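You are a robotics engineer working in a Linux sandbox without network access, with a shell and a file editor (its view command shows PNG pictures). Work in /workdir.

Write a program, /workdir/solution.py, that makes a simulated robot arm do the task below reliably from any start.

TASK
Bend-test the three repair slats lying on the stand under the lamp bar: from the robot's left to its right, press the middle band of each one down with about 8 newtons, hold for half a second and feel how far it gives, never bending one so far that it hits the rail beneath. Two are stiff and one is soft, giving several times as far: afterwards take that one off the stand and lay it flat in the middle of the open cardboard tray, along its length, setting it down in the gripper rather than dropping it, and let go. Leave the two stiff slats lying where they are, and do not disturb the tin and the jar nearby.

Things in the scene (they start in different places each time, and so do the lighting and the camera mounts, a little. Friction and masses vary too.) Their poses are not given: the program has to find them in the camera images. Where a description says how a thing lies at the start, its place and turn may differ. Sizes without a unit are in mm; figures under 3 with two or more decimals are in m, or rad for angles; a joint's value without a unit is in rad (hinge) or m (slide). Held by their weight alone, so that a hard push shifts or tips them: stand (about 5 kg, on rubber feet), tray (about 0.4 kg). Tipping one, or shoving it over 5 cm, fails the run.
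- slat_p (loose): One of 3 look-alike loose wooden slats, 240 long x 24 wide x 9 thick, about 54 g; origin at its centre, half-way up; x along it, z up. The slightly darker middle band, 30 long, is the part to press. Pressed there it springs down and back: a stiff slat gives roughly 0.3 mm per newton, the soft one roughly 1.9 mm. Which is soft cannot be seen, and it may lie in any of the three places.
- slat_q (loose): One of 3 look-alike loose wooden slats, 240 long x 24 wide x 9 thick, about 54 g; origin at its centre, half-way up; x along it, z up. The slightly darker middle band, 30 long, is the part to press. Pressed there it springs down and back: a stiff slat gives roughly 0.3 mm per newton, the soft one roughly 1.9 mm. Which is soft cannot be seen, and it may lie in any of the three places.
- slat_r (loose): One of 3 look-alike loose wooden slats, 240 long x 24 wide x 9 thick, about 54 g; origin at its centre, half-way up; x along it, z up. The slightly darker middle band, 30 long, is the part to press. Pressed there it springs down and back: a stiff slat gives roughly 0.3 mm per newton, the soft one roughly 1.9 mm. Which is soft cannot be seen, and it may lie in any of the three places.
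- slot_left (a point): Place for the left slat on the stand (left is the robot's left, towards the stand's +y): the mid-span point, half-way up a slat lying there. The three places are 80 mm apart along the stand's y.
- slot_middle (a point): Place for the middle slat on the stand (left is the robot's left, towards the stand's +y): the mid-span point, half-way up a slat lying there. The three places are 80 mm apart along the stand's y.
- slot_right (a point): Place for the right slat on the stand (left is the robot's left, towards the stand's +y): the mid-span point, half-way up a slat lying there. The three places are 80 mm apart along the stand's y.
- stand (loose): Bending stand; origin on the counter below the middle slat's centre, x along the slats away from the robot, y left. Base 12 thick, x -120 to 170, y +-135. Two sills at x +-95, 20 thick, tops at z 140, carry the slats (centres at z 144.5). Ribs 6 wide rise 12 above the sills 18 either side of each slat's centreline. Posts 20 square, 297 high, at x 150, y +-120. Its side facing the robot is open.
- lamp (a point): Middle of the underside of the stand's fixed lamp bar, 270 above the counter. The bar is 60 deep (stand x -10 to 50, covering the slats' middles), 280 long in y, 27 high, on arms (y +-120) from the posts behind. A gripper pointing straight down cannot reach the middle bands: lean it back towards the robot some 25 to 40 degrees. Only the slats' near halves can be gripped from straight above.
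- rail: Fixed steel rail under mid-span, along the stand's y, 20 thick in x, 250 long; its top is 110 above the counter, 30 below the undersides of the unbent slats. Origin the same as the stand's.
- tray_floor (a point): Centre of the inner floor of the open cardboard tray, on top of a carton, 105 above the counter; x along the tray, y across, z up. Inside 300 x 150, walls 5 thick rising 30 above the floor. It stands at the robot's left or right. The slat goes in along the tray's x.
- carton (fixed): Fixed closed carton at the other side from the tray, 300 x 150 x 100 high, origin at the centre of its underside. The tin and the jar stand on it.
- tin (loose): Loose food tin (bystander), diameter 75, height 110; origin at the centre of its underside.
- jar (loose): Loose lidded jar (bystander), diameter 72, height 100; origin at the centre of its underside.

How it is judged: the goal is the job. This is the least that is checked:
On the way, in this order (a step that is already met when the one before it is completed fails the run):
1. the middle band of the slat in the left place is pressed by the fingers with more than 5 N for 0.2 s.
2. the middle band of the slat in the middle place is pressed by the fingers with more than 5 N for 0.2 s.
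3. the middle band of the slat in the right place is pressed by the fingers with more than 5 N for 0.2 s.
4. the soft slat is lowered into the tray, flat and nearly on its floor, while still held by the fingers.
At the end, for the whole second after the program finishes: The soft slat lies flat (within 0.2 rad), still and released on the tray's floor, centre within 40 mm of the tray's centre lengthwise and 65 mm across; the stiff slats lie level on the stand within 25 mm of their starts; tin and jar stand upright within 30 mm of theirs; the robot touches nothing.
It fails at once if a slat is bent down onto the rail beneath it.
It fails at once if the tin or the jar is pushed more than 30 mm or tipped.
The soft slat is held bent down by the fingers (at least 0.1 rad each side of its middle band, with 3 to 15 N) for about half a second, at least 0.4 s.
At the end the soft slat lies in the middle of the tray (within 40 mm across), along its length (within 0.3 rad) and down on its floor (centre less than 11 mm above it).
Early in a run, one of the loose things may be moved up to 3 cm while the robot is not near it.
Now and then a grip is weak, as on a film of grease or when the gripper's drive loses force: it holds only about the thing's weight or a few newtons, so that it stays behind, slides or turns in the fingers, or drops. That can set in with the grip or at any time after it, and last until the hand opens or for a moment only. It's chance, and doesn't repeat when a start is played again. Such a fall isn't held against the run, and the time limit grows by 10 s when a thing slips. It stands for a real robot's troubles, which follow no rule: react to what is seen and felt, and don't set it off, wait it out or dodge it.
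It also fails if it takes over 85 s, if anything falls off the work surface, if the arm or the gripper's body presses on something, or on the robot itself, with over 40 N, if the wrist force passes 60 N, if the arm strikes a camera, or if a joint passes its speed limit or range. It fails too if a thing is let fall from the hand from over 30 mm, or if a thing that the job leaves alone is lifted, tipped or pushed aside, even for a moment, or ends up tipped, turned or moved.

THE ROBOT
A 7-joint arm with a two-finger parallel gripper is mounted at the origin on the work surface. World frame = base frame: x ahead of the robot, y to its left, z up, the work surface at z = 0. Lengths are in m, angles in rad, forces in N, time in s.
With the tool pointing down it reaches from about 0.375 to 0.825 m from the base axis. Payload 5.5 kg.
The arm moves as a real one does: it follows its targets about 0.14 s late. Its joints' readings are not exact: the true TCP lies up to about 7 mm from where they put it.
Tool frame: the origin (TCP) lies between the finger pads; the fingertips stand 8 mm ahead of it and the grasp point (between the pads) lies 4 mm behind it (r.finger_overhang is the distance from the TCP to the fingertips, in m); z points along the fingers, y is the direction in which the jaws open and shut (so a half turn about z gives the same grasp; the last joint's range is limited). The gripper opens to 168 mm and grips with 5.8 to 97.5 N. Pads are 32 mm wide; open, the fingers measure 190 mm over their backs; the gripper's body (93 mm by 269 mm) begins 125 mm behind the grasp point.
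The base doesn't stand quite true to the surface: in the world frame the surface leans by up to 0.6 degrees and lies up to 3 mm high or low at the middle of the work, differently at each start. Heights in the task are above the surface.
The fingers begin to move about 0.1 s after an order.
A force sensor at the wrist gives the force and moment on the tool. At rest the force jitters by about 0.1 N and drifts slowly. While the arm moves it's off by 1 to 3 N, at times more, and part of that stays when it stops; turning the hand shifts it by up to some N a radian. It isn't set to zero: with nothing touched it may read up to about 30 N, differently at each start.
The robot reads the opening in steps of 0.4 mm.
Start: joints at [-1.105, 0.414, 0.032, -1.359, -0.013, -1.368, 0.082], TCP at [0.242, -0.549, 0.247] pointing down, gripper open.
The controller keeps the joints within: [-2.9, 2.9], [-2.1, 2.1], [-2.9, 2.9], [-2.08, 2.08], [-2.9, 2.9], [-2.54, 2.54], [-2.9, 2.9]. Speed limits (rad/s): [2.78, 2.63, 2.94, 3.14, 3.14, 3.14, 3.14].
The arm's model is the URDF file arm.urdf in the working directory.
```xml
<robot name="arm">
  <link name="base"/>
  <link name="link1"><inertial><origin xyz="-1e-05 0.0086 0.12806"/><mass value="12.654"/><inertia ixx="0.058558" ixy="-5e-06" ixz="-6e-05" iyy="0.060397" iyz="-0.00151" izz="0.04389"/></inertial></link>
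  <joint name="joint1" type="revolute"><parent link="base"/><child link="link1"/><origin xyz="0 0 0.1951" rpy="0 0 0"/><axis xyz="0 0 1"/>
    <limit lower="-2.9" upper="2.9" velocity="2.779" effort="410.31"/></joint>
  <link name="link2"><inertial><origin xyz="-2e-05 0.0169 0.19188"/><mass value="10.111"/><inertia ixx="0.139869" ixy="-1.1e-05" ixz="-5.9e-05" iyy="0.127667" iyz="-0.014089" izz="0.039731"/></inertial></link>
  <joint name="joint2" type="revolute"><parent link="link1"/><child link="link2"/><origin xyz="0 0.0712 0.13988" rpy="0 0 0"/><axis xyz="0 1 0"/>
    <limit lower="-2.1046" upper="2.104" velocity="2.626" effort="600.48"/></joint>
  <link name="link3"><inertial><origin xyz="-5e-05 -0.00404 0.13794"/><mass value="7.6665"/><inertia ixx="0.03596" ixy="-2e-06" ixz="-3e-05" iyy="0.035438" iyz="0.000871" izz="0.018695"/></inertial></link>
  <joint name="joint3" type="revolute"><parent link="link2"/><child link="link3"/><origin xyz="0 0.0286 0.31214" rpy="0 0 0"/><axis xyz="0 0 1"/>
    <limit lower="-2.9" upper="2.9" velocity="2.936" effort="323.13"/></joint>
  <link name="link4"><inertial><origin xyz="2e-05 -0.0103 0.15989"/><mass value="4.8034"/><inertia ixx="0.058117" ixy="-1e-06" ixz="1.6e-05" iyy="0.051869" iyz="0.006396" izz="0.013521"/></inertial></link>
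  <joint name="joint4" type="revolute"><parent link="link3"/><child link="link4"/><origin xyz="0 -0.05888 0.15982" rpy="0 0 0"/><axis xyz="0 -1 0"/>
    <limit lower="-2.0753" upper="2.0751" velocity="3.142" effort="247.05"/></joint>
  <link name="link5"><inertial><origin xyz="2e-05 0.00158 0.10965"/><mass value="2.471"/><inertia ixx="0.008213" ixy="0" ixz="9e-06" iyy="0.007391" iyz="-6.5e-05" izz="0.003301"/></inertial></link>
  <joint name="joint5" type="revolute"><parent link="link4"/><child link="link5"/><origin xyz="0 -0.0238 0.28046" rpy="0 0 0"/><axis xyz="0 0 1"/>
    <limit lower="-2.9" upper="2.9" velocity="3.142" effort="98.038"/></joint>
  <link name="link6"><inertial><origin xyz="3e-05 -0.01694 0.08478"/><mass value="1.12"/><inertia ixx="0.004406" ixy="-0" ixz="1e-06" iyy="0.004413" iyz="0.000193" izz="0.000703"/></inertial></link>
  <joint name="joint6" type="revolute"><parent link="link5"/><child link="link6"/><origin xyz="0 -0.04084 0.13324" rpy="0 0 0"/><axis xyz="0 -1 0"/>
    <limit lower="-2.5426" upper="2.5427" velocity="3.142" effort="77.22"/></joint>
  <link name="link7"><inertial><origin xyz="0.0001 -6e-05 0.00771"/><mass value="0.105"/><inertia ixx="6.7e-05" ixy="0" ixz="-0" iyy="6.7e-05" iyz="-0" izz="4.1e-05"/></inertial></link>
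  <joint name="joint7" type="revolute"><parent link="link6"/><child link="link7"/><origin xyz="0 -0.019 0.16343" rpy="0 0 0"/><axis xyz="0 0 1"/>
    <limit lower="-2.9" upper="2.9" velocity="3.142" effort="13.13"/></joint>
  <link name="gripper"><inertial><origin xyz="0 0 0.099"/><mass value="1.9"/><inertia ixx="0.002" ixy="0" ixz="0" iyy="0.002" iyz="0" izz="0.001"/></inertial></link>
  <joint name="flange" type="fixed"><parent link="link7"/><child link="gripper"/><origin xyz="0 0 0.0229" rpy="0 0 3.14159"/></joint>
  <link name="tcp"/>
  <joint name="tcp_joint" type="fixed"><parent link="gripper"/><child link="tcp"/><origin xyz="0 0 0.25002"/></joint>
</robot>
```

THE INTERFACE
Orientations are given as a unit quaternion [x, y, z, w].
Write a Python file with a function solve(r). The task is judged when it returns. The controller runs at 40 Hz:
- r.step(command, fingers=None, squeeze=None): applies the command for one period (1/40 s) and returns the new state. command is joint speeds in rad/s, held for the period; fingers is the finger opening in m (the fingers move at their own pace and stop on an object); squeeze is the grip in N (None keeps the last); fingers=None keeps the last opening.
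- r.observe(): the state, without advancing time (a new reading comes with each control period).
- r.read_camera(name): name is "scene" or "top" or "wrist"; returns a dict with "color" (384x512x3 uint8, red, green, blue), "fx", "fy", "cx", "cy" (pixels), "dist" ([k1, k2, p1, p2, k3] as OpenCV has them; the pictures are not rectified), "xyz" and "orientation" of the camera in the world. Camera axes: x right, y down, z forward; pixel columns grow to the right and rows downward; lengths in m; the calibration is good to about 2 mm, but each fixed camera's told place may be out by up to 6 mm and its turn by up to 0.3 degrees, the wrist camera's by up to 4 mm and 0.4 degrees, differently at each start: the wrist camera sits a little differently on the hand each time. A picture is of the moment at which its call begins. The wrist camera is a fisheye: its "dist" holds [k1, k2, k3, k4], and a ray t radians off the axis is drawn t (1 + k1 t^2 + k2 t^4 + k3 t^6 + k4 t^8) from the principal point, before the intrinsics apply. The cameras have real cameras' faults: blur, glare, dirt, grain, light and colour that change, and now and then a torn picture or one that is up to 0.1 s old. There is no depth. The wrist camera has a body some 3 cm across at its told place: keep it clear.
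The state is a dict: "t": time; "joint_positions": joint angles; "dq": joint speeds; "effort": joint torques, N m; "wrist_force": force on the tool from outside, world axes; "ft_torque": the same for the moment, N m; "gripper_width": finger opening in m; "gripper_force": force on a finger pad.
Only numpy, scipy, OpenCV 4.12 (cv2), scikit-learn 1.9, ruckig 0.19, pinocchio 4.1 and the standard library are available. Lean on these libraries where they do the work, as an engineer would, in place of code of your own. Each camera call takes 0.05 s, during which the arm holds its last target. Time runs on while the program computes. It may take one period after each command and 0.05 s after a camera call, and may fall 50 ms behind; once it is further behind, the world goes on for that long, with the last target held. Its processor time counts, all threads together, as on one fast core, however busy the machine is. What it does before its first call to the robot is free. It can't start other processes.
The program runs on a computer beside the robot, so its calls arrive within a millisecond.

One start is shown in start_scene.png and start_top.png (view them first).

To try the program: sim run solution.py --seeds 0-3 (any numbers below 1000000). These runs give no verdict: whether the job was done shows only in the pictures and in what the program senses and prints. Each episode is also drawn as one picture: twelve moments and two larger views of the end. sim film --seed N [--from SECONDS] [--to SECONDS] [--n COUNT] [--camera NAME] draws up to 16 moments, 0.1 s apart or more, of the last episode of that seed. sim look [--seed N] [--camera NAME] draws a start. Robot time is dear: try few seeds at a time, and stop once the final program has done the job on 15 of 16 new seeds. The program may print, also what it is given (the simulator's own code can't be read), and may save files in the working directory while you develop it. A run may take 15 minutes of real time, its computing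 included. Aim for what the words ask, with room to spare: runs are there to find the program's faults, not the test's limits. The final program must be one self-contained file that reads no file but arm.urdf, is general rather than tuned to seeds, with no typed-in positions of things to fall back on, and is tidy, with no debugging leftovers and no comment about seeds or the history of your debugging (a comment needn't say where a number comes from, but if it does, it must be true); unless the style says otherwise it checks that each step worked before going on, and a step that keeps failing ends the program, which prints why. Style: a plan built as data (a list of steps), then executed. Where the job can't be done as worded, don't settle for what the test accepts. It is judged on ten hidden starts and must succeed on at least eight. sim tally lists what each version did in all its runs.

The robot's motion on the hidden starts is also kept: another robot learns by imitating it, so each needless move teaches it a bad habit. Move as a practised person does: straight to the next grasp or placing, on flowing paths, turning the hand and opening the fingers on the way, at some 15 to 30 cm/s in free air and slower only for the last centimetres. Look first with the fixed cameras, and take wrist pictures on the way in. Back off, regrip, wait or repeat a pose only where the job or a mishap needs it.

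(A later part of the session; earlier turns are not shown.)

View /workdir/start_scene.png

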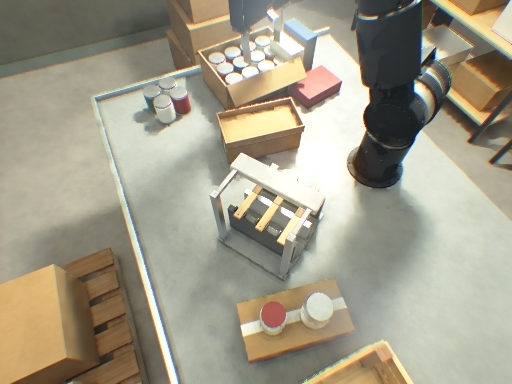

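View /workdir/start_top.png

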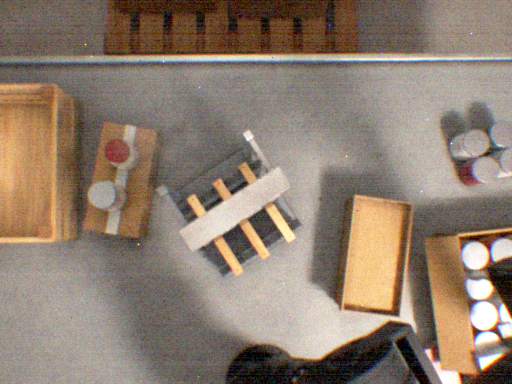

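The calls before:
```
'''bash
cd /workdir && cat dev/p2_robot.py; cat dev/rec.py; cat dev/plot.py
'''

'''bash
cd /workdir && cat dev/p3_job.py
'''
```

```text

# --------------------------------------------------------------------------- the robot

PERIOD = 1 / 40
LAG_STEPS = 6           # control periods by which the arm follows its target
FAST, NEAR, CREEP = 0.28, 0.12, 0.015
ACCELERATION = 0.8
ROUNDING = 0.06
BUMP_FORCE = 18.0
# A hand target is (x, y, z, yaw, lean, tilt, joint 3); these weights turn it into a length.
METRIC = np.array([1, 1, 1, 0.2, 0.25, 0.25, 0.12])


def elbow_out(height):
    """Joint 3 for a height of the tool.

    Only with the elbow swung out sideways does the wrist come near enough to the base for the
    hand to lean back. The swing goes with the hand's height, which keeps the elbow high.
    """
    return np.interp(height, (0.0, 0.15, 0.3), (-1.25, -1.62, -1.87))


def target_of(pose):
    yaw, tilt, pitch = Rotation.from_matrix(pose[:3, :3] * [1, -1, -1]).as_euler("ZXY")
    return np.array([*pose[:3, 3], yaw, -pitch, tilt, elbow_out(pose[2, 3])])


def poses_of(targets):
    targets = np.atleast_2d(targets)
    poses = np.tile(np.eye(4), (len(targets), 1, 1))
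    turn = Rotation.from_euler("ZXY", targets[:, [3, 5, 4]] * [1, 1, -1])
    poses[:, :3, :3] = turn.as_matrix() * [1, -1, -1]
    poses[:, :3, 3] = targets[:, :3]
    return poses


def leg_lengths(points):
    return np.linalg.norm(np.diff(points, axis=0), axis=1)


def rounded_path(corners, speeds, rounding, spacing):
    """Targets along a polyline with rounded corners, and the speed allowed at each."""
    def shares(length):
        return np.linspace(0, 1, int(length / spacing) + 2)[1:, None]

    legs = np.diff(corners, axis=0)
    lengths = np.linalg.norm(legs * METRIC, axis=1) + 1e-9
    ways = legs * METRIC / lengths[:, None]
    turns = np.r_[0, np.arccos((ways[:-1] * ways[1:]).sum(axis=1).clip(-1, 1)), 0]
    turns[turns < 0.15] = 0
    # The corners at the two ends of a leg share it in proportion to how sharp they are.
    per_turn = lengths / np.maximum(turns[:-1] + turns[1:], 1e-9)
    points, allowed = [np.array(corners[:1])], [speeds[:1]]
    for k, corner in enumerate(corners[1:]):
        start, before = points[-1][-1], min(rounding, per_turn[k] * turns[k + 1])
        enter = corner - legs[k] * before / lengths[k]
        points.append(start + shares(np.linalg.norm((enter - start) * METRIC)) * (enter - start))
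        allowed.append(np.full(len(points[-1]), speeds[k]))
        if turns[k + 1]:
            after = min(rounding, per_turn[k + 1] * turns[k + 1])
            leave, u = corner + legs[k + 1] * after / lengths[k + 1], shares(before + after)
            points.append((1 - u) ** 2 * enter + 2 * u * (1 - u) * corner + u ** 2 * leave)
            allowed.append(speeds[k] + u[:, 0] * (speeds[k + 1] - speeds[k]))
    points, allowed = np.vstack(points), np.concatenate(allowed)
    moves = np.r_[True, leg_lengths(points) > 1e-6]
    return points[moves], allowed[moves]


def timed_path(corners, speeds, rounding):
    """One target per control period along the rounded path, from rest to rest."""
    points, speed = rounded_path(corners, speeds, rounding, 0.001)
    if len(points) < 3:
        return np.array(corners[-1:])
    steps = np.diff(points * METRIC, axis=0)
    length = np.linalg.norm(steps, axis=1)
    bend = np.linalg.norm(np.diff(steps / length[:, None], axis=0), axis=1)
    bend /= (length[1:] + length[:-1]) / 2
    squared = np.minimum(speed ** 2, np.r_[0, ACCELERATION / (bend + 1e-6), 0])
    gain = 2 * ACCELERATION * np.r_[0, np.cumsum(length)]
    squared = np.minimum(np.minimum.accumulate(squared - gain) + gain,
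                         np.minimum.accumulate((squared + gain)[::-1])[::-1] - gain)
    speed = np.sqrt(squared.clip(1e-8))
    times = np.r_[0, np.cumsum(2 * length / (speed[1:] + speed[:-1]))]
    ticks = np.arange(-PERIOD, times[-1] + 3 * PERIOD, PERIOD)
    path = np.array([np.interp(ticks, times, column) for column in points.T]).T
    return uniform_filter1d(path, 5, axis=0, mode="nearest")


class Arm:
    """Kinematics, with joint 3 given as part of the target."""

    SOLVED = [0, 1, 3, 4, 5, 6]
    ELBOW_OUT_POSTURE = np.array([0.9, 1.1, -1.6, -1.9, 1.5, -1.2, -1.1])

    def __init__(self):
        self.model = pin.buildModelFromUrdf("arm.urdf")
        self.data = self.model.createData()
        self.tcp = self.model.getFrameId("tcp")
        self.limit = np.minimum(self.model.upperPositionLimit, -self.model.lowerPositionLimit)
        self.top_speed = 0.7 * self.model.velocityLimit

    def tool(self, joints):
        pin.framesForwardKinematics(self.model, self.data, joints)
        return self.data.oMf[self.tcp].homogeneous.copy()

    def solids(self, joints, opening):
        tool = self.tool(joints)
        limbs = [(solid, self.data.oMi[k].homogeneous.copy()) for k, solid in LIMBS.items()]
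        return [(HAND, tool), (fingers(opening), tool), *limbs]

    def solve(self, pose, elbow, joints):
        """Joints near the given ones that reach the pose, and their room to the joint limits."""
        joints = joints.copy()
        joints[2] = elbow
        for _ in range(30):
            tool = self.tool(joints)
            error = np.r_[pose[:3, 3] - tool[:3, 3], pin.log3(pose[:3, :3] @ tool[:3, :3].T)]
            if np.abs(error).max() < 1e-5:
                return joints, (self.limit - np.abs(joints)).min()
            jacobian = pin.computeFrameJacobian(self.model, self.data, joints, self.tcp,
                                                pin.LOCAL_WORLD_ALIGNED)[:, self.SOLVED]
            step = np.linalg.solve(jacobian.T @ jacobian + 1e-6 * np.eye(6), jacobian.T @ error)
            joints[self.SOLVED] += step * min(1, 0.4 / np.abs(step).max())
        return joints, -np.inf

    def reach(self, pose):
        """Like solve, from the usual posture with the elbow out."""
        guess, bearing = self.ELBOW_OUT_POSTURE.copy(), np.arctan2(pose[1, 3], pose[0, 3])
        guess[0] += bearing
        guess[6] += bearing - heading(pose)
        return self.solve(pose, elbow_out(pose[2, 3]), guess)

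    def room(self, pose):
        return self.reach(pose)[1]

    def can_follow(self, targets, joints):
        """Whether a path keeps within the joint limits and away from singular postures."""
        strides = leg_lengths(targets * METRIC)
        for target, pose, stride in zip(targets[1:], poses_of(targets[1:]), strides):
            before = joints
            joints, room = self.solve(pose, target[6], joints)
            if room < 0.012 or np.abs(joints - before).max() > 0.003 + 8 * stride:
                return False
        return True


class Robot:
    """Streams hand targets to the controller and keeps the recent readings."""

    def __init__(self, r, arm):
        self.r, self.arm = r, arm
        self.state = r.observe()
        self.joints = np.array(self.state["joint_positions"])
        start = np.r_[target_of(arm.tool(self.joints))[:6], self.joints[2]]
        self.sent = deque([start] * 20, maxlen=20)
        self.forces = deque([np.array(self.state["wrist_force"])] * 20, maxlen=20)
        self.path = np.empty((0, 7))
        self.opening = self.squeeze = None
        self.wrist_camera_error = np.zeros(3)

    @property
    def target(self):
        return self.sent[-1]

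    @property
    def goal_pose(self):
        return poses_of(self.target)[0]

    @property
    def tool(self):
        return self.arm.tool(np.array(self.state["joint_positions"]))

    @property
    def width(self):
        return self.state["gripper_width"]

    def force(self, count=2, skip=0):
        """Mean of the last wrist force readings, leaving out the newest `skip`."""
        return np.mean(list(self.forces)[len(self.forces) - count - skip:][:count], axis=0)

    def send(self, target):
        joints, room = self.arm.solve(poses_of(target)[0], target[6], self.joints)
        if room < -0.02:
            raise StepFailed("the hand's path leaves the arm's reach")
        speed = (np.clip(joints, 0.006 - self.arm.limit, self.arm.limit - 0.006) - self.joints) / PERIOD
        speed /= max(1, np.abs(speed / self.arm.top_speed).max())
        self.state = self.r.step(speed, fingers=self.opening, squeeze=self.squeeze)
        self.joints = self.joints + speed * PERIOD
        self.sent.append(np.array(target))
        self.forces.append(np.array(self.state["wrist_force"]))

    def wait(self, seconds, until=lambda: False):
        for _ in range(round(seconds / PERIOD)):
            self.send(self.target)
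            if until():
                return True
        return False

    def plan(self, legs, rounding=ROUNDING):
        """Queue a flowing move from the present target through legs of (pose, speed)."""
        corners = np.array([self.target, *[target_of(pose) for pose, _ in legs]])
        self.path = timed_path(corners, [speed for _, speed in legs], rounding)

    def redirect(self, old, new):
        """Bend the queued move smoothly so that it passes the pose `new` instead of `old`."""
        old, new = target_of(old), target_of(new)
        if len(self.path):
            arrival = np.linalg.norm((self.path - old) * METRIC, axis=1).argmin()
            u = np.minimum(np.arange(1, len(self.path) + 1) / np.clip(arrival, 8, 24), 1)
            self.path = self.path + np.outer(u * u * (3 - 2 * u), new - old)

    def run(self, until=lambda: False):
        """Follow the queued move; stop early and return True as soon as until() holds."""
        while len(self.path):
            if until():
                return True
            self.send(self.path[0])
            self.path = self.path[1:]
            if np.linalg.norm(self.force(3) - self.force(8, skip=12)) > BUMP_FORCE:
                self.back_up()
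                raise StepFailed("the hand bumped into something")
        return False

    def brake(self):
        velocity = self.target - self.sent[-2]
        count = int(np.linalg.norm(velocity * METRIC) / (2 * ACCELERATION * PERIOD ** 2)) + 1
        for share in np.linspace(1, 0, count + 1)[1:]:
            self.send(self.target + share * velocity)
        self.path = self.path[:0]

    def back_up(self):
        """Return to where the hand was just before."""
        self.plan([(poses_of(self.sent[0])[0], NEAR)])
        for target in self.path:
            self.send(target)
        self.path = self.path[:0]

    def look(self, camera):
        solids = self.arm.solids(np.array(self.state["joint_positions"]), self.width)
        if camera != "wrist":
            return View(self.r.read_camera(camera), robot=solids)
        view = View(self.r.read_camera(camera), fisheye=True, robot=solids[:2])
        view.eye -= self.tool[:3, :3] @ self.wrist_camera_error
        return view

    def calibrate_wrist_camera(self):
        """Find the error in the camera's told place from where it shows the green finger pads."""
        inner = 500 * self.width
        pads = Solid(*[(-15, 15, side * inner, side * (inner + 1), -37, 5) for side in (-1, 1)])
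        view = View(self.r.read_camera("wrist"), fisheye=True)
        fit = fit_outline([view], Outline((pads, GREEN, 0.003), steepest=1), self.tool,
                          (0.003, 0.003, 0.001, 0, 0, 0), reaches=(5, 4, 3, 2, 2))
        error = (inverse(self.tool) @ fit.pose)[:3, 3]
        print("pads", error * 1000, fit.support)  #DEV
        if fit.support > 0.45 and np.linalg.norm(error) < 0.008:
            self.wrist_camera_error = error


# ---- development recorder
import pickle, time, traceback
np.set_printoptions(precision=3, suppress=True)
class Rec:
    def __init__(s, r): s.r=r; s.log=[]; s.pics=[]; s.hook=None
    def observe(s): s.st=s.r.observe(); return s.st
    def step(s, c, fingers=None, squeeze=None):
        if s.hook: fingers,squeeze=s.hook(s,fingers,squeeze)
        s.st=s.r.step(c, fingers=fingers, squeeze=squeeze); s.log.append((np.array(c),fingers,s.st)); return s.st
    def read_camera(s, n):
        p=s.r.read_camera(n); s.pics.append(dict(p,name=n,state=s.st,stand=JOB[0].stand,tray=JOB[0].tray,slats=dict(JOB[0].slats),last=JOB[0].last_felt,err=JOB[0].robot.wrist_camera_error)); return p
JOB=[]; _init=Job.__init__
def _i(self,*a): _init(self,*a); JOB.append(self)
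Job.__init__=_i
_solve=solve
HOOK=globals().get('HOOK')
def solve(r):
    rec=Rec(r); rec.hook=HOOK
    try: _solve(rec)
    except Exception: print(traceback.format_exc())
    j=JOB[0]; fn='data/run_%d_%d.pkl'%(round(j.stand[0,3]*1000),time.time()%100000)
    pickle.dump(dict(log=rec.log,pics=rec.pics,job={k:v for k,v in vars(j).items() if isinstance(v,(np.ndarray,dict,str,tuple))}),open(fn,'wb')); print(fn, np.degrees(target_of(j.touch_pose('left'))[4:6]), j.stand[:3,3], heading(j.stand))
import pickle,sys
exec(open('dev/full.py').read())
arm=Arm()
def load(fn):
    d=pickle.load(open(fn,'rb'));L=d['log'];t=np.array([l[2]['t'] for l in L]);q=np.array([l[2]['joint_positions'] for l in L])
    qt=q[0]+np.cumsum([l[0] for l in L],0)/40
    P=np.array([arm.tool(a)[:3,3] for a in q]);T=np.array([arm.tool(a)[:3,3] for a in qt])
    g=lambda k:np.array([l[2][k] for l in L])
    return d,t,P,T,g('wrist_force'),g('gripper_width'),g('gripper_force')
def panel(t,ys,t0,t1,name,lim=None,H=240,W=1700):
    im=np.full((H,W,3),255,np.uint8);m=(t>=t0)&(t<=t1);lo,hi=lim or (min(y[m].min() for y in ys),max(y[m].max() for y in ys)+1e-6)
    for s in np.arange(np.ceil(t0*2)/2,t1,.5):
        x=int((s-t0)/(t1-t0)*W);cv2.line(im,(x,0),(x,H),(220,220,220));cv2.putText(im,f'{s:g}',(x,H-3),0,.35,(0,0,0))
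    st=10**np.floor(np.log10((hi-lo)/3));st*=1 if (hi-lo)/st<12 else 2 if (hi-lo)/st<20 else 5
    for v in np.arange(np.ceil(lo/st)*st,hi,st):
        y=int((hi-v)/(hi-lo)*(H-1));cv2.line(im,(0,y),(W,y),(220,220,220));cv2.putText(im,f'{v:g}',(0,y),0,.35,(0,0,0))
    for y,c in zip(ys,((0,0,255),(0,160,0),(255,0,0))): cv2.polylines(im,[np.c_[(t[m]-t0)/(t1-t0)*W,(hi-y[m])/(hi-lo)*(H-1)].astype(np.int32)],False,c,1,cv2.LINE_AA)
    cv2.putText(im,name,(60,15),0,.5,(0,0,0));im[-1]=0;return im
if __name__=='__main__':
    out=[]
    for fn in sys.argv[3:]:
        d,t,P,T,F,w,g=load(fn);t0,t1=float(sys.argv[1]),float(sys.argv[2]);F=F-F[np.searchsorted(t,t0)]
        v=np.r_[0,np.linalg.norm(np.diff(P,axis=0),axis=1)/np.diff(t)]
        out+=[panel(t,[T[:,2]*1e3,P[:,2]*1e3],t0,t1,'z target/actual',(100,200)),panel(t,F.T,t0,t1,'F',(-8,14)),panel(t,[v*100,w*1e3,g],t0,t1,'speed cm/s, width, grip',(0,50),160)]
    cv2.imwrite('pics/z.png',np.vstack(out))
```

```text

# --------------------------------------------------------------------------- the scene

GRIP_OPENING, TIGHT_OPENING, GRIP_DEPTH, SQUEEZE = 0.046, 0.034, 0.0075, 18.0
PRESS_FORCE, HOLD_TIME = 8.0, 0.5
DEEPEST_PRESS = 0.024   # the rail is 0.030 below a slat
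CARRY_HEIGHT = 0.18     # of the lowest point of fingers and slat, above the counter
OVER_TRAY = 0.06
# Ways to hold the hand for pressing, as (lean in degrees, side tilt). The later ones pass
# closer to the lamp, but also reach a stand that is near the base.
PRESS_HOLDS = [*[(lean, 0) for lean in (30, 28, 26, 24, 22)],
               *[(lean, tilt) for lean in (24, 22, 20) for tilt in (0.2, -0.2, 0.35, -0.35)]]


class Job:
    """The robot, what it knows of the scene, and the planning that follows from that."""

    def __init__(self, robot):
        self.robot, self.arm = robot, robot.arm
        self.stand = self.tray = self.carton = None
        self.slats = {}         # place -> pose in which the slat from that place last lay
        self.touches = {}       # place -> tool pose that just touches its band, in its frame
        self.give = {}          # place -> give in m/N
        self.soft = None        # place of the soft slat
        self.held = None        # pose of the gripped slat in the tool frame
        self.resting = None     # pose meant for the slat in the tray
        self.last_felt = None   # pose of the soft slat when the fingers last had it
        self.searches = 0       # fruitless searches for it since then
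        self.search = None      # the search and the pictures that found it again

    def stiff_slats(self):
        return [pose for place, pose in self.slats.items() if place != self.soft]

    def fixtures(self):
        return [(LAMP, self.stand), (BED, self.stand), (TRAY, self.tray),
                (CARTON, self.carton), (TIN_AND_JAR, self.carton)]

    def gaps(self, solid, poses):
        obstacles = self.fixtures() + [(SLAT, pose) for pose in self.stiff_slats()]
        return np.array([solid.gap(poses, *obstacle) for obstacle in obstacles])

    def place_stand(self, stand, shifts=(0, 0, 0)):
        """Take a pose for the stand, with each slat shifted along its length."""
        self.stand = stand
        self.slats = {place: stand @ frame(shift, y, SLOT_HEIGHT)
                      for (place, y), shift in zip(SLOTS.items(), shifts)}
        self.choose_touches()

    def touch_pose(self, place):
        return self.slats[place] @ self.touches[place]

    def choose_touches(self):
        """Lean as far as the arm can reach; near the lamp, press short of a band's centre."""
        options = []
        for lean, tilt in PRESS_HOLDS:
            centred = hand_pose(np.radians(lean), [0, 0, SLAT_THICKNESS / 2], tilt)
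            touches, gaps, rooms = {}, [], []
            for place, slat in self.slats.items():
                stroke = [raised(slat @ centred, height) for height in (0.006, -DEEPEST_PRESS)]
                gap = min(solid.gap(stroke, LAMP, self.stand) for solid in (HAND, fingers(0)))
                back = np.clip(0.016 - gap, 0.001, 0.009)
                touches[place] = frame(-back) @ centred
                gaps.append(gap + back)
                rooms += [self.arm.room(raised(slat @ touches[place], -depth))
                          for depth in (0, DEEPEST_PRESS)]
            if min(rooms) > 0.022 and min(gaps) > 0.002:
                options.append((min(gaps), touches))
                if min(gaps) > 0.007:
                    break
        if not options:
            raise StepFailed("the slats' middle bands are out of the arm's reach")
        self.touches = max(options, key=lambda option: option[0])[1]

    def lifted(self, tool, held=None, least=0.0):
        """The tool raised until fingers and slat are at carrying height, and kept off the lamp."""
        points = [FINGER_EDGE] if held is None else apply(
            held, [(end * SLAT_LENGTH / 2, 0, -SLAT_THICKNESS / 2) for end in (-1, 1)])
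        lift = max(self.stand[2, 3] + CARRY_HEIGHT - apply(tool, points)[:, 2].min(), least)
        gap = min(solid.gap(raised(tool, lift), LAMP, self.stand) for solid in (HAND, fingers(GRIP_OPENING)))
        back = np.clip(0.014 - gap, 0, lift / 2)
        return frame(*self.stand[:3, :3] @ [-back, 0, lift]) @ tool

    def choose_resting_pose(self, held, leeway=True):
        """Pose for the slat, nearest the tray's middle, at which the hand is clear; or None."""
        choices = itertools.product((0, -0.01, 0.01), (0, -0.01, 0.01, -0.02, 0.02),
                                    (0, -0.08, 0.08, -0.16, 0.16)) if leeway else [(0, 0, 0)]
        for x, y, yaw in sorted(choices, key=lambda c: np.hypot(2 * c[0], c[1]) + abs(c[2]) / 6):
            resting = self.tray @ frame(x, y, TRAY_FLOOR + SLAT_THICKNESS / 2, yaw)
            tool = resting @ inverse(held)
            descent = [tool, raised(tool, OVER_TRAY)]
            if (HAND.gap(descent, LAMP, self.stand) > 0.018 and self.arm.room(tool) > 0.03
                    and self.gaps(HAND, descent).min() > 0.012):
                return resting
        return None

    def choose_grip(self):
        """Tool pose and finger opening for the soft slat, as near its balance point as may be."""
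        slat, lean_now = self.slats[self.soft], self.robot.target[4]
        choices = itertools.product((0, -0.012, -0.03, 0.03, -0.05, 0.05, -0.07, 0.07, -0.1, 0.1),
                                    np.radians([30, 28, 26, 24, 22, 18, 12, 0, -15, -28]),
                                    (False, True), (False, True))
        for along, lean, leeway, tight in sorted(
                choices, key=lambda c: abs(c[0]) + 0.02 * abs(c[1] - lean_now) + 0.02 * c[2] + 0.06 * c[3]):
            # Leaning pads overlap the slat in a triangle, whose centre is near their lowest edge.
            to_edge = np.copysign(np.interp(abs(lean), (0, 0.3), (0.016, 0.004)), lean)
            held = inverse(hand_pose(lean, [along - to_edge, 0, SLAT_THICKNESS / 2 - GRIP_DEPTH]))
            tool, opening = slat @ inverse(held), TIGHT_OPENING if tight else GRIP_OPENING
            rise = np.linspace(tool, self.lifted(tool, held), 4)
            if (self.gaps(HAND, rise).min() < (0.002 if tight else 0.009)
                    or self.gaps(fingers(opening), [raised(tool, 0.005), *rise[1:]]).min() < 0.002
                    or self.arm.room(tool) < 0.022):
                continue
            resting = self.choose_resting_pose(held, leeway)
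            if resting is not None and self.find_way(
                    rise[-1], raised(resting @ inverse(held), OVER_TRAY), held) is not None:
                return tool, opening
        raise StepFailed("there is no grip on the slat that the hand can get to")

    def find_way(self, start, end, held=None):
        """Poses to pass, as direct as may be, to get clear from start to end; or None."""
        parts = [(HAND, np.eye(4), 0.018), (fingers(GRIP_OPENING), np.eye(4), 0.015)]
        parts += [] if held is None else [(SLAT, held, 0.015)]
        needed = [np.minimum(margin, self.gaps(solid, [start @ offset, end @ offset]) - 0.002)
                  for solid, offset, margin in parts]
        first, last = target_of(start), target_of(end)
        (x0, y0, z0), (x1, y1, z1) = apply(inverse(self.stand), [first[:3], last[:3]])
        ways = [[]]
        for back, z in itertools.product((0, 0.03, 0.07, 0.12, 0.18), (max(z0, z1), 0.27, 0.36)):
            x = min(x0, x1, 0) - back
            ways += [[(x, y, z)] for y in (y0, (y0 + y1) / 2, y1)] + [[(x, y0, z), (x, y1, z)]]
            ways += [[(x0 - back, (y0 + y1) / 2, z)], [(x0 - back, y0, z), (x1, y1, z)]]
        lines = [np.array([first[:3], *apply(self.stand, np.reshape(way, (-1, 3))), last[:3]])
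                 for way in dict.fromkeys(map(tuple, ways))]
        lines = [line for line in lines if len(line) == 2 or leg_lengths(line).min() > 0.03]
        joints = self.arm.reach(start)[0]
        for line in sorted(lines, key=lambda line: leg_lengths(line).sum()):
            progress = np.r_[0, np.cumsum(leg_lengths(line) + 1e-9)]
            corners = first + np.outer(progress / progress[-1], last - first)
            corners[:, :3], corners[:, 6] = line, elbow_out(line[:, 2])
            targets = rounded_path(corners, [FAST] * len(corners), ROUNDING, 0.02)[0]
            poses = poses_of(targets)
            if self.arm.can_follow(targets, joints) and all(
                    (self.gaps(solid, poses @ offset) >= need).all()
                    for (solid, offset, _), need in zip(parts, needed)):
                return list(poses_of(corners)[1:-1])
        return None

    def legs_to(self, end, held=None):
        """Legs that rise to carrying height and then go clear of things to end."""
        here = self.robot.goal_pose
        lifted = self.lifted(here, held)
        way, lift = self.find_way(lifted, end, held), distance(lifted, here)
        if way is None:
            raise StepFailed("there is no clear way for the hand")
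        # Only the last of the rise is rounded off, when the slat is clear of the ribs.
        rise = [(here + (lifted - here) * height / lift, 0.2) for height in (lift - 0.024, lift)
                if height > 0.005]
        return rise + [(pose, FAST) for pose in (*way, end)]


# --------------------------------------------------------------------------- steps: looking

def survey(job):
    """Find the stand, the tray and the carton with the fixed cameras."""
    views = [job.robot.look("top"), job.robot.look("scene")]
    stand = locate(views, STAND_PATTERN, STAND_OUTLINE, [LAMP_CORE])
    if stand.support < 0.55:
        raise StepFailed("the stand is not to be seen")
    tray = locate(views, TRAY_PATTERN, TRAY_OUTLINE, avoid=[stand.pose])
    if tray.support < 0.35:
        raise StepFailed("the tray is not to be seen")
    carton = locate(views[:1], CARTON_PATTERN, CARTON_OUTLINE, avoid=[stand.pose, tray.pose])
    if carton.pose is None:
        raise StepFailed("the carton is not to be seen")
    print("survey", np.array([stand.support, tray.support, carton.support]), stand.pose[:2, 3], tray.pose[:2, 3], carton.pose[:2, 3])  #DEV
    job.tray, job.carton = tray.pose, carton.pose
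    job.place_stand(stand.pose)
    job.robot.calibrate_wrist_camera()


def sight_stand(job, sightings):
    """Add a wrist picture's view of the stand and the bands; True once two sightings agree."""
    view, stand = job.robot.look("wrist"), job.stand
    if len(sightings) < 2:
        stand = best_shift([view], BANDS_OUTLINE, stand, 0.04, [(LAMP_CORE, stand)])
    fit = fit_outline([view], BANDS_OUTLINE, stand, (0.006, 0.006, 0.003, 0, 0, 0.03), [(LAMP_CORE, stand)])
    if fit.support > 0.5 and fit.seen > 40:
        shifts = []
        for y in SLOTS.values():
            slot = fit.pose @ frame(0, y, SLOT_HEIGHT)
            band = fit_outline([view], BAND_OUTLINE, slot, (0.006, 0.001, 0, 0, 0, 0), [(LAMP, fit.pose)],
                               reaches=(7, 4, 2, 2))
            shifts.append((inverse(slot) @ band.pose)[0, 3] if band.seen > 12 else np.nan)
        sightings.append([*fit.pose[:3, 3], heading(fit.pose), *shifts])
        print("   shifts", np.array(shifts) * 1000)  #DEV
    print("stand", job.robot.state["t"], round(fit.support, 2), fit.seen, (inverse(job.stand) @ fit.pose)[:3, 3] * 1000, round(heading(fit.pose) - heading(job.stand), 3))  #DEV
    if not sightings:
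        return False
    middle = np.ma.median(np.ma.masked_invalid(sightings), axis=0).filled(0)
    job.place_stand(frame(*middle[:4]), middle[4:])
    return (np.linalg.norm(np.array(sightings)[:, :2] - middle[:2], axis=1) < 0.004).sum() >= 2


def fixed_views(job):
    """Top and scene pictures, shifted so that they show the stand where the hand found it."""
    views = [job.robot.look("top"), job.robot.look("scene")]
    for view in views:
        fit = fit_outline([view], STAND_OUTLINE, job.stand, (0.01, 0.01, 0, 0, 0, 0), [(LAMP_CORE, job.stand)])
        if fit.support > 0.55 and fit.seen > 30:
            view.eye += job.stand[:3, 3] - fit.pose[:3, 3]
    return views


def sight_tray(job, views=None):
    """Look for the tray again, as it may have been moved."""
    views, blockers = views or fixed_views(job), [(LAMP, job.stand), (BED, job.stand)]
    job.tray = raised(job.tray, job.stand[2, 3] - job.tray[2, 3])
    tray = best_shift(views, TRAY_OUTLINE, job.tray, 0.04, blockers)
    fit = fit_outline(views, TRAY_OUTLINE, tray, (0.01, 0.01, 0, 0, 0, 0.06), blockers)
    print("tray", job.robot.state["t"], round(fit.support, 2), fit.seen, (inverse(job.tray) @ fit.pose)[:3, 3] * 1000, round(heading(fit.pose) - heading(job.tray), 3))  #DEV
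    if fit.support > 0.5 and fit.seen > 25:
        job.tray = fit.pose


# --------------------------------------------------------------------------- steps: testing

STIFF_GIVE, SOFTEST_GIVE = 0.0004, 0.003
WRIST_DRIFT = 3.0
# How far out a band's height may be when it is known by sight, and from its neighbour's touch.
SEEN_HEIGHT, FELT_HEIGHT = 0.005, 0.0025
WRIST_TO_TOOL = 0.436


def before_band(job, place, back, aside, up, upright=1.0):
    """A pose short of a band. The hand leans less there, so that the wrist keeps off the base."""
    shift = frame(*job.stand[:3, :3] @ [-back, aside, up])
    return shift @ job.touch_pose(place) @ frame(pitch=-upright * back / WRIST_TO_TOOL)


def down_to_band(touch, doubt):
    """Legs along the fingers, which keeps them off the lamp, to `doubt` above a band."""
    hover = raised(touch, doubt)
    return [(withdrawn(hover, 0.02), 0.18), (withdrawn(hover, 0.001), NEAR), (withdrawn(hover, -0.003), CREEP)]


def close_in(robot, touch, remaining):
    """Follow the queued move until it is within `remaining` of a band, or the pads meet it."""
    robot.run(until=lambda: distance(robot.goal_pose, touch) < remaining or (
        robot.state["gripper_force"] > 0.1 and robot.target[2] < robot.sent[-LAG_STEPS][2]))


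def reach_in(job, place):
    """Sweep in front of the lamp and down to the first band, correcting by wrist pictures."""
    robot, touch, sightings = job.robot, job.touch_pose(place), []
    robot.opening, robot.squeeze = 0.0, SQUEEZE
    for upright in (1, 1.4, 1.8, 2.4):
        robot.plan([(before_band(job, place, 0.13, -0.2, 0.15, upright), 0.32),
                    (before_band(job, place, 0.09, -0.02, 0.11, upright), 0.24),
                    *down_to_band(touch, SEEN_HEIGHT)], rounding=0.15)
        if job.arm.can_follow(robot.path[::3], robot.joints):
            break
    else:
        raise StepFailed("the arm has no way to the stand")
    for remaining, fewest in ((0.16, 0), (0.10, 1), (0.05, 2)):
        close_in(robot, touch, remaining)
        sure = sight_stand(job, sightings)
        if len(sightings) < fewest:
            break
        robot.redirect(touch, job.touch_pose(place))
        touch = job.touch_pose(place)
    if sure:
        close_in(robot, touch, SEEN_HEIGHT)
    else:
< truncated lines 274-278 >
...esh."""
    robot, sightings = job.robot, []
    robot.brake()
    rise = max(job.touch_pose(place)[2, 3] + 0.005 - robot.target[2], 0.001)
    robot.plan([(raised(robot.goal_pose, rise), NEAR), (before_band(job, place, 0.07, -0.02, 0.08, 1.4), 0.2)])
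    robot.run()
    robot.wait(0.25)
    if not any(sight_stand(job, sightings) for _ in range(5)):
        raise StepFailed("the wrist camera does not show the slats")
    robot.plan(down_to_band(job.touch_pose(place), SEEN_HEIGHT))
    close_in(robot, job.touch_pose(place), SEEN_HEIGHT)


def off_band(robot, touch):
    """Legs that let the pressed slat up, to the height of a touching pose, and draw back."""
    clear = raised(robot.goal_pose, touch[2, 3] + 0.002 - robot.target[2])
    return [(clear, NEAR), (withdrawn(clear, 0.02), 0.2)]


def move_over(job, place):
    """Hop to just above the next band."""
    robot, touch = job.robot, job.touch_pose(place)
    robot.plan(off_band(robot, touch) + down_to_band(touch, FELT_HEIGHT))
    close_in(robot, touch, FELT_HEIGHT)


def press(job, place, meanwhile=None):
    """Press a band with PRESS_FORCE, hold, and note how far it gives."""
    robot, expected = job.robot, job.touch_pose(place)[2, 3]
    zero, top = robot.force(6)[2], expected
    started, held_from, loaded = robot.state["t"], np.inf, []
    while robot.state["t"] - held_from < HOLD_TIME:
        # The two pads share the load, and read it without the wrist sensor's drift.
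        force = max(2 * robot.state["gripper_force"], robot.force()[2] - zero - WRIST_DRIFT)
        height, speed = robot.tool[2, 3], CREEP
        loaded = loaded + [(force, height)] if force > 0.3 else []
        if loaded:
            first_force, first_height = loaded[0]
            give = (first_height - height + 0.3 * STIFF_GIVE) / (max(force - first_force, 0) + 0.3)
            give = np.clip(give, STIFF_GIVE, SOFTEST_GIVE)
            top = first_height + first_force * give
            # The arm lags, so steer by the force that the motion already ordered will bring.
            coming = force + (robot.sent[-LAG_STEPS][2] - robot.target[2]) / give
            speed = np.clip(12 * (PRESS_FORCE - coming) * give, -0.04, 0.04)
        lowest = max(top, expected - 0.003) - DEEPEST_PRESS
        speed = min(speed, 12 * (robot.target[2] - lowest))
        robot.send(robot.target - [0, 0, speed * PERIOD, 0, 0, 0, 0])
        if held_from == np.inf:
            if force > PRESS_FORCE - (2 if height < lowest + 0.002 else 0.6):
                held_from = robot.state["t"]
            elif robot.state["t"] - started > 3.5:
                raise StepFailed(f"the {place} slat does not push back as it should")
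        elif meanwhile and robot.state["t"] - held_from > 0.2:
            meanwhile(job)
            meanwhile = None
    if len(loaded) < 5 or 2 * robot.state["gripper_force"] < PRESS_FORCE - 2.5 or abs(top - expected) > 0.012:
        raise StepFailed(f"the fingers did not rest on the {place} slat")
    job.stand = raised(job.stand, top - expected)
    for other in SLOTS.keys() - job.give.keys():
        job.slats[other] = raised(job.slats[other], top - expected)
    job.give[place] = (top - height) / force
    print("press", place, robot.state["t"], np.array([job.give[place] * 1000, (top - expected) * 1000, max(loaded)[0], force, robot.force()[2] - zero, 1000 * (top - height)]))  #DEV


def pick_out_soft(job):
    *stiff, job.soft = sorted(job.give, key=job.give.get)
    print("give in mm/N:", ", ".join(f"{place} {1000 * give:.2f}" for place, give in job.give.items()))
    if job.give[job.soft] < 2 * job.give[stiff[-1]]:
        raise StepFailed("no slat is clearly softer than the others")
    job.last_felt = job.slats[job.soft]


# --------------------------------------------------------------------------- steps: delivering

def reach_for_soft(job):
    """Rise off the last band, open the fingers and bring them down astride the soft slat."""
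    robot, (grip, opening) = job.robot, job.choose_grip()
    touch = raised(grip, GRIP_DEPTH)
    above, legs = withdrawn(grip, GRIP_DEPTH + 0.004), off_band(robot, touch)
    same_slat = np.linalg.norm(robot.target[:2] - grip[:2, 3]) < 0.03
    across = [legs[0]] if same_slat else [*legs, (withdrawn(above, 0.018), 0.2)]
    robot.plan([*across, (above, NEAR)] + ([] if same_slat else [(grip, 0.06)]))
    robot.run(until=lambda: robot.target[2] > touch[2, 3] + 0.001)
    robot.opening = opening
    robot.run()
    if same_slat:
        robot.wait(0.5, until=lambda: robot.width > SLAT_WIDTH)
        robot.plan([(grip, 0.06)])
        robot.run()


def grip_slat(job):
    """Close the fingers; if they meet the slat but feebly, open them and close them again."""
    robot, opening = job.robot, job.robot.opening
    job.last_felt = job.slats[job.soft]
    for _ in range(2):
        robot.opening = 0.0
        robot.wait(0.8, until=lambda: robot.width < SLAT_WIDTH + 0.001)
        firm = robot.wait(0.2, until=lambda: robot.state["gripper_force"] > 0.7 * SQUEEZE)
        print("grip", robot.state["t"], robot.width, robot.state["gripper_force"])  #DEV
        if abs(robot.width - SLAT_WIDTH) > 0.004:
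            break
        if firm:
            job.held = inverse(robot.tool) @ job.slats[job.soft]
            return
        robot.opening = opening
        robot.wait(0.5, until=lambda: robot.width > opening - 0.004)
    raise SlatLost("the fingers did not get a hold on the slat")


def run_holding(job, until):
    """Follow the queued move like Robot.run, as long as the slat stays in the fingers."""
    def slipped_out():
        return job.robot.width < SLAT_WIDTH - 0.006

    stopped = job.robot.run(until=lambda: slipped_out() or until())
    if slipped_out():
        job.last_felt = job.robot.tool @ job.held
        raise SlatLost("the slat slipped out of the fingers")
    return stopped


def plan_landing(job, travel):
    """Queue the move down onto the tray's floor; return the tool pose at which it should touch."""
    job.resting = job.choose_resting_pose(job.held)
    if job.resting is None:
        raise StepFailed("there is no room for the hand at the tray")
    down = job.resting @ inverse(job.held)
    legs = job.legs_to(raised(down, OVER_TRAY), job.held) if travel else []
    job.robot.plan([*legs, (raised(down, 0.04), 0.16), (raised(down, 0.005), NEAR),
                    (raised(down, -0.01), 0.007)])
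    return down


def carry(job):
    """Lift the slat out, bring it over the tray, and check the tray's place on the way down."""
    robot, tray = job.robot, job.tray
    down = plan_landing(job, travel=True)
    run_holding(job, lambda: distance(robot.goal_pose, raised(down, 0.047)) < 0.004)
    sight_tray(job, [robot.look("wrist")])
    if distance(tray, job.tray) > 0.01:
        robot.brake()
        plan_landing(job, travel=False)


def set_down(job):
    """Lower the slat until the tray's floor is felt to carry it."""
    robot, floor = job.robot, (job.resting @ inverse(job.held))[2, 3]
    zero = robot.force(8)[2]
    blocked = run_holding(job, lambda: robot.target[2] < floor + 0.0045 or robot.force()[2] - zero > 7)
    if blocked and robot.force()[2] - zero <= 7:
        zero = robot.force(6)[2]
        blocked = run_holding(job, lambda: robot.force(1)[2] - zero > 3.5)
    robot.path = robot.path[:0]
    robot.send(np.r_[robot.target[:2], robot.tool[2, 3], robot.target[3:]])
    print("down", robot.state["t"], 1000 * (robot.tool[2, 3] - floor))  #DEV
    if not blocked or robot.tool[2, 3] > floor + 0.012:
        raise StepFailed("the slat did not come down on the tray's floor")


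def let_go(job):
    robot = job.robot
    job.last_felt = job.slats[job.soft] = robot.tool @ job.held
    robot.opening = GRIP_OPENING
    if not robot.wait(0.8, until=lambda: robot.width > SLAT_WIDTH + 0.004):
        raise StepFailed("the fingers did not open")
    robot.plan([(raised(robot.goal_pose, OVER_TRAY), 0.18)])
    robot.run()
    robot.wait(LAG_STEPS * PERIOD)


def check_delivery(job):
    """See that the slat lies flat along the middle of the tray."""
    view = job.robot.look("wrist")
    fit = fit_outline([view], SLAT_OUTLINE, job.last_felt, (0.008, 0.004, 0, 0, 0, 0.03))
    slat = fit.pose if fit.support > 0.3 else search_for_slat(job, [view, *fixed_views(job)])
    offset = inverse(job.tray) @ slat
    print("check", round(fit.support, 2), fit.seen, offset[:3, 3] * 1000, round(heading(offset), 3))  #DEV
    if (np.abs(offset[:2, 3]).max() > 0.032 or abs(np.sin(heading(offset))) > 0.24
            or offset[2, 3] > TRAY_FLOOR + 0.011 or slope(offset) > 0.1):
        job.last_felt = slat
        raise SlatLost("the slat does not lie in the middle of the tray")


# --------------------------------------------------------------------------- steps: after a slip

def search_for_slat(job, views):
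    """The pose of the soft slat near where it was last felt."""
    stiff = job.stiff_slats()
    supports = [(BED, job.stand), (TRAY, job.tray), (CARTON, job.carton), *[(SLAT, pose) for pose in stiff]]
    search = FallenSlatSearch(job.last_felt, job.stand[2, 3], supports, job.fixtures(), stiff)
    pose, score = search.find(views, 0.06 + 0.03 * job.searches)
    print("search", job.robot.state["t"], score, (inverse(job.stand) @ pose)[:3, 3], (inverse(job.tray) @ pose)[:3, 3], heading(pose), slope(pose))  #DEV
    if score < 2.5:
        job.searches += 1
        raise StepFailed("the slat is not to be seen")
    job.search, job.searches = (search, views), 0
    if pose[:2, 0] @ pose[:2, 3] < 0:
        pose = pose @ frame(yaw=np.pi)
    return search.refine(views, pose)


def find_slat(job):
    """See whether the slat stayed behind; if not, look for it from above where it fell."""
    robot, slat = job.robot, job.slats[job.soft]
    robot.opening, job.search = GRIP_OPENING, None
    robot.brake()
    robot.wait(0.35)
    views = [robot.look("wrist"), *fixed_views(job)]
    if distance(job.last_felt, slat) < 0.025:
        fit = fit_outline(views, SLAT_OUTLINE, slat, (0.003, 0.002, 0, 0, 0, 0.01), job.fixtures())
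        print("stayed?", round(fit.support, 2), fit.seen, (inverse(slat) @ fit.pose)[:3, 3] * 1000)  #DEV
        if fit.support > 0.5 and abs((inverse(slat) @ fit.pose)[1, 3]) < 0.005:
            job.slats[job.soft] = fit.pose
            return
    fell = frame(*job.last_felt[:2, 3], yaw=heading(job.last_felt))
    aside = (0, 0.1, -0.1)[job.searches % 3]
    lookouts = (fell @ hand_pose(0, [-back, aside, 0.335]) for back in (0.11, 0.06, 0))
    lookout = next((pose for pose in lookouts if np.hypot(*pose[:2, 3]) > 0.37), fell @ hand_pose(0, [0.06, 0, 0.335]))
    robot.plan(job.legs_to(lookout))
    robot.run()
    robot.wait(0.25)
    sight_tray(job)
    job.slats[job.soft] = search_for_slat(job, [*views, robot.look("wrist"), robot.look("scene")])


def reach_for_fallen(job):
    """Bring the open fingers down astride the slat, feeling for what lies under it."""
    robot, (grip, opening) = job.robot, job.choose_grip()
    robot.opening, legs = opening, []
    if job.search:
        robot.plan(job.legs_to(job.lifted(grip, least=0.04)))
        robot.run()
        robot.wait(0.2)
        search, views = job.search
        job.slats[job.soft] = search.refine([*views, robot.look("wrist")], job.slats[job.soft])
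        grip, robot.opening = job.choose_grip()
    slat = job.slats[job.soft]
    above = job.lifted(grip, least=0.04)
    if np.linalg.norm(((target_of(above) - robot.target) * METRIC)[[0, 1, 3, 4, 5]]) > 0.025:
        legs = job.legs_to(above)
    height = slat[2, 3] - SLAT_THICKNESS / 2 - job.stand[2, 3]
    on_floor = slope(slat) < 0.03 and min(abs(height), abs(height - TRAY_FLOOR)) < 0.005
    deepest = raised(grip, -0.008 if on_floor else -0.001)
    near, slow = (grip + (above - grip) * part / distance(above, grip) for part in (0.02, 0.006))
    if distance(robot.goal_pose, grip) > 0.025:
        legs.append((near, 0.2))
    robot.plan([*legs, (slow, 0.06), (raised(grip, 0.003), 0.015), (deepest, 0.01)])
    robot.run(until=lambda: distance(robot.goal_pose, grip) < 0.02)
    zero = robot.force(6)[2]
    touched = robot.run(until=lambda: robot.state["gripper_force"] > 0.5 or robot.force()[2] - zero > 6)
    if touched:
        short = robot.tool[2, 3] - grip[2, 3]
        print("touched", short * 1000, on_floor, robot.state["gripper_force"])  #DEV
        if short > 0.005:
            robot.back_up()
            job.last_felt = raised(slat, 0.03)
            raise SlatLost("the fingers met something before they were beside the slat")
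        robot.plan([(raised(robot.tool, 0.001), NEAR)])
        robot.run()
        if on_floor:
            job.slats[job.soft] = raised(slat, short + SLAT_THICKNESS - GRIP_DEPTH)


# --------------------------------------------------------------------------- the plan

# When a step fails, its `before_retry` steps are done and it is tried again, `tries` times in
# all. When the slat is lost, the rest of the plan is replaced by RECOVERY.
Step = namedtuple("Step", "name action args tries before_retry", defaults=((), 1, ()))


def press_step(place, meanwhile=None):
    return Step(f"press the {place} slat", press, (place, meanwhile), tries=3,
                before_retry=[Step(f"aim at the {place} slat again", aim_again, (place,))])


CARRY = Step("carry the slat to the tray", carry, tries=5,
             before_retry=[Step("look at the tray again", sight_tray)])
DELIVERY = [
    Step("grip the slat", grip_slat, tries=4),
    CARRY,
    Step("set the slat down", set_down, tries=3, before_retry=[CARRY]),
    Step("let go", let_go, tries=2),
    Step("check the slat in the tray", check_delivery, tries=3),
]
FIND = Step("find the slat", find_slat, tries=4)
RECOVERY = [FIND, Step("reach for the slat again", reach_for_fallen, tries=3, before_retry=[FIND]), *DELIVERY]
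PLAN = [
    Step("survey the scene", survey, tries=4),
    Step("reach in to the left slat", reach_in, ("left",)),
    press_step("left"),
    Step("move to the middle slat", move_over, ("middle",)),
    press_step("middle"),
    Step("move to the right slat", move_over, ("right",)),
    press_step("right", meanwhile=sight_tray),
    Step("pick out the soft slat", pick_out_soft),
    Step("reach for the soft slat", reach_for_soft),
    *DELIVERY,
]


def solve(r):
    job = Job(Robot(r, Arm()))
    steps, failures = list(PLAN), Counter()
    while steps:
        step = steps.pop(0)
        try:
            step.action(job, *step.args)
        except StepFailed as trouble:
            job.robot.brake()
            failures[step.name] += 1
            print(f"{job.robot.state['t']:.1f} s, {step.name}: {trouble}")
            if failures[step.name] >= step.tries:
                print(f"Giving up: could not {step.name}.")
                return
            steps = list(RECOVERY) if isinstance(trouble, SlatLost) else [*step.before_retry, step, *steps]
    print(f"Done: the {job.soft} slat was the soft one and lies in the tray.")
```

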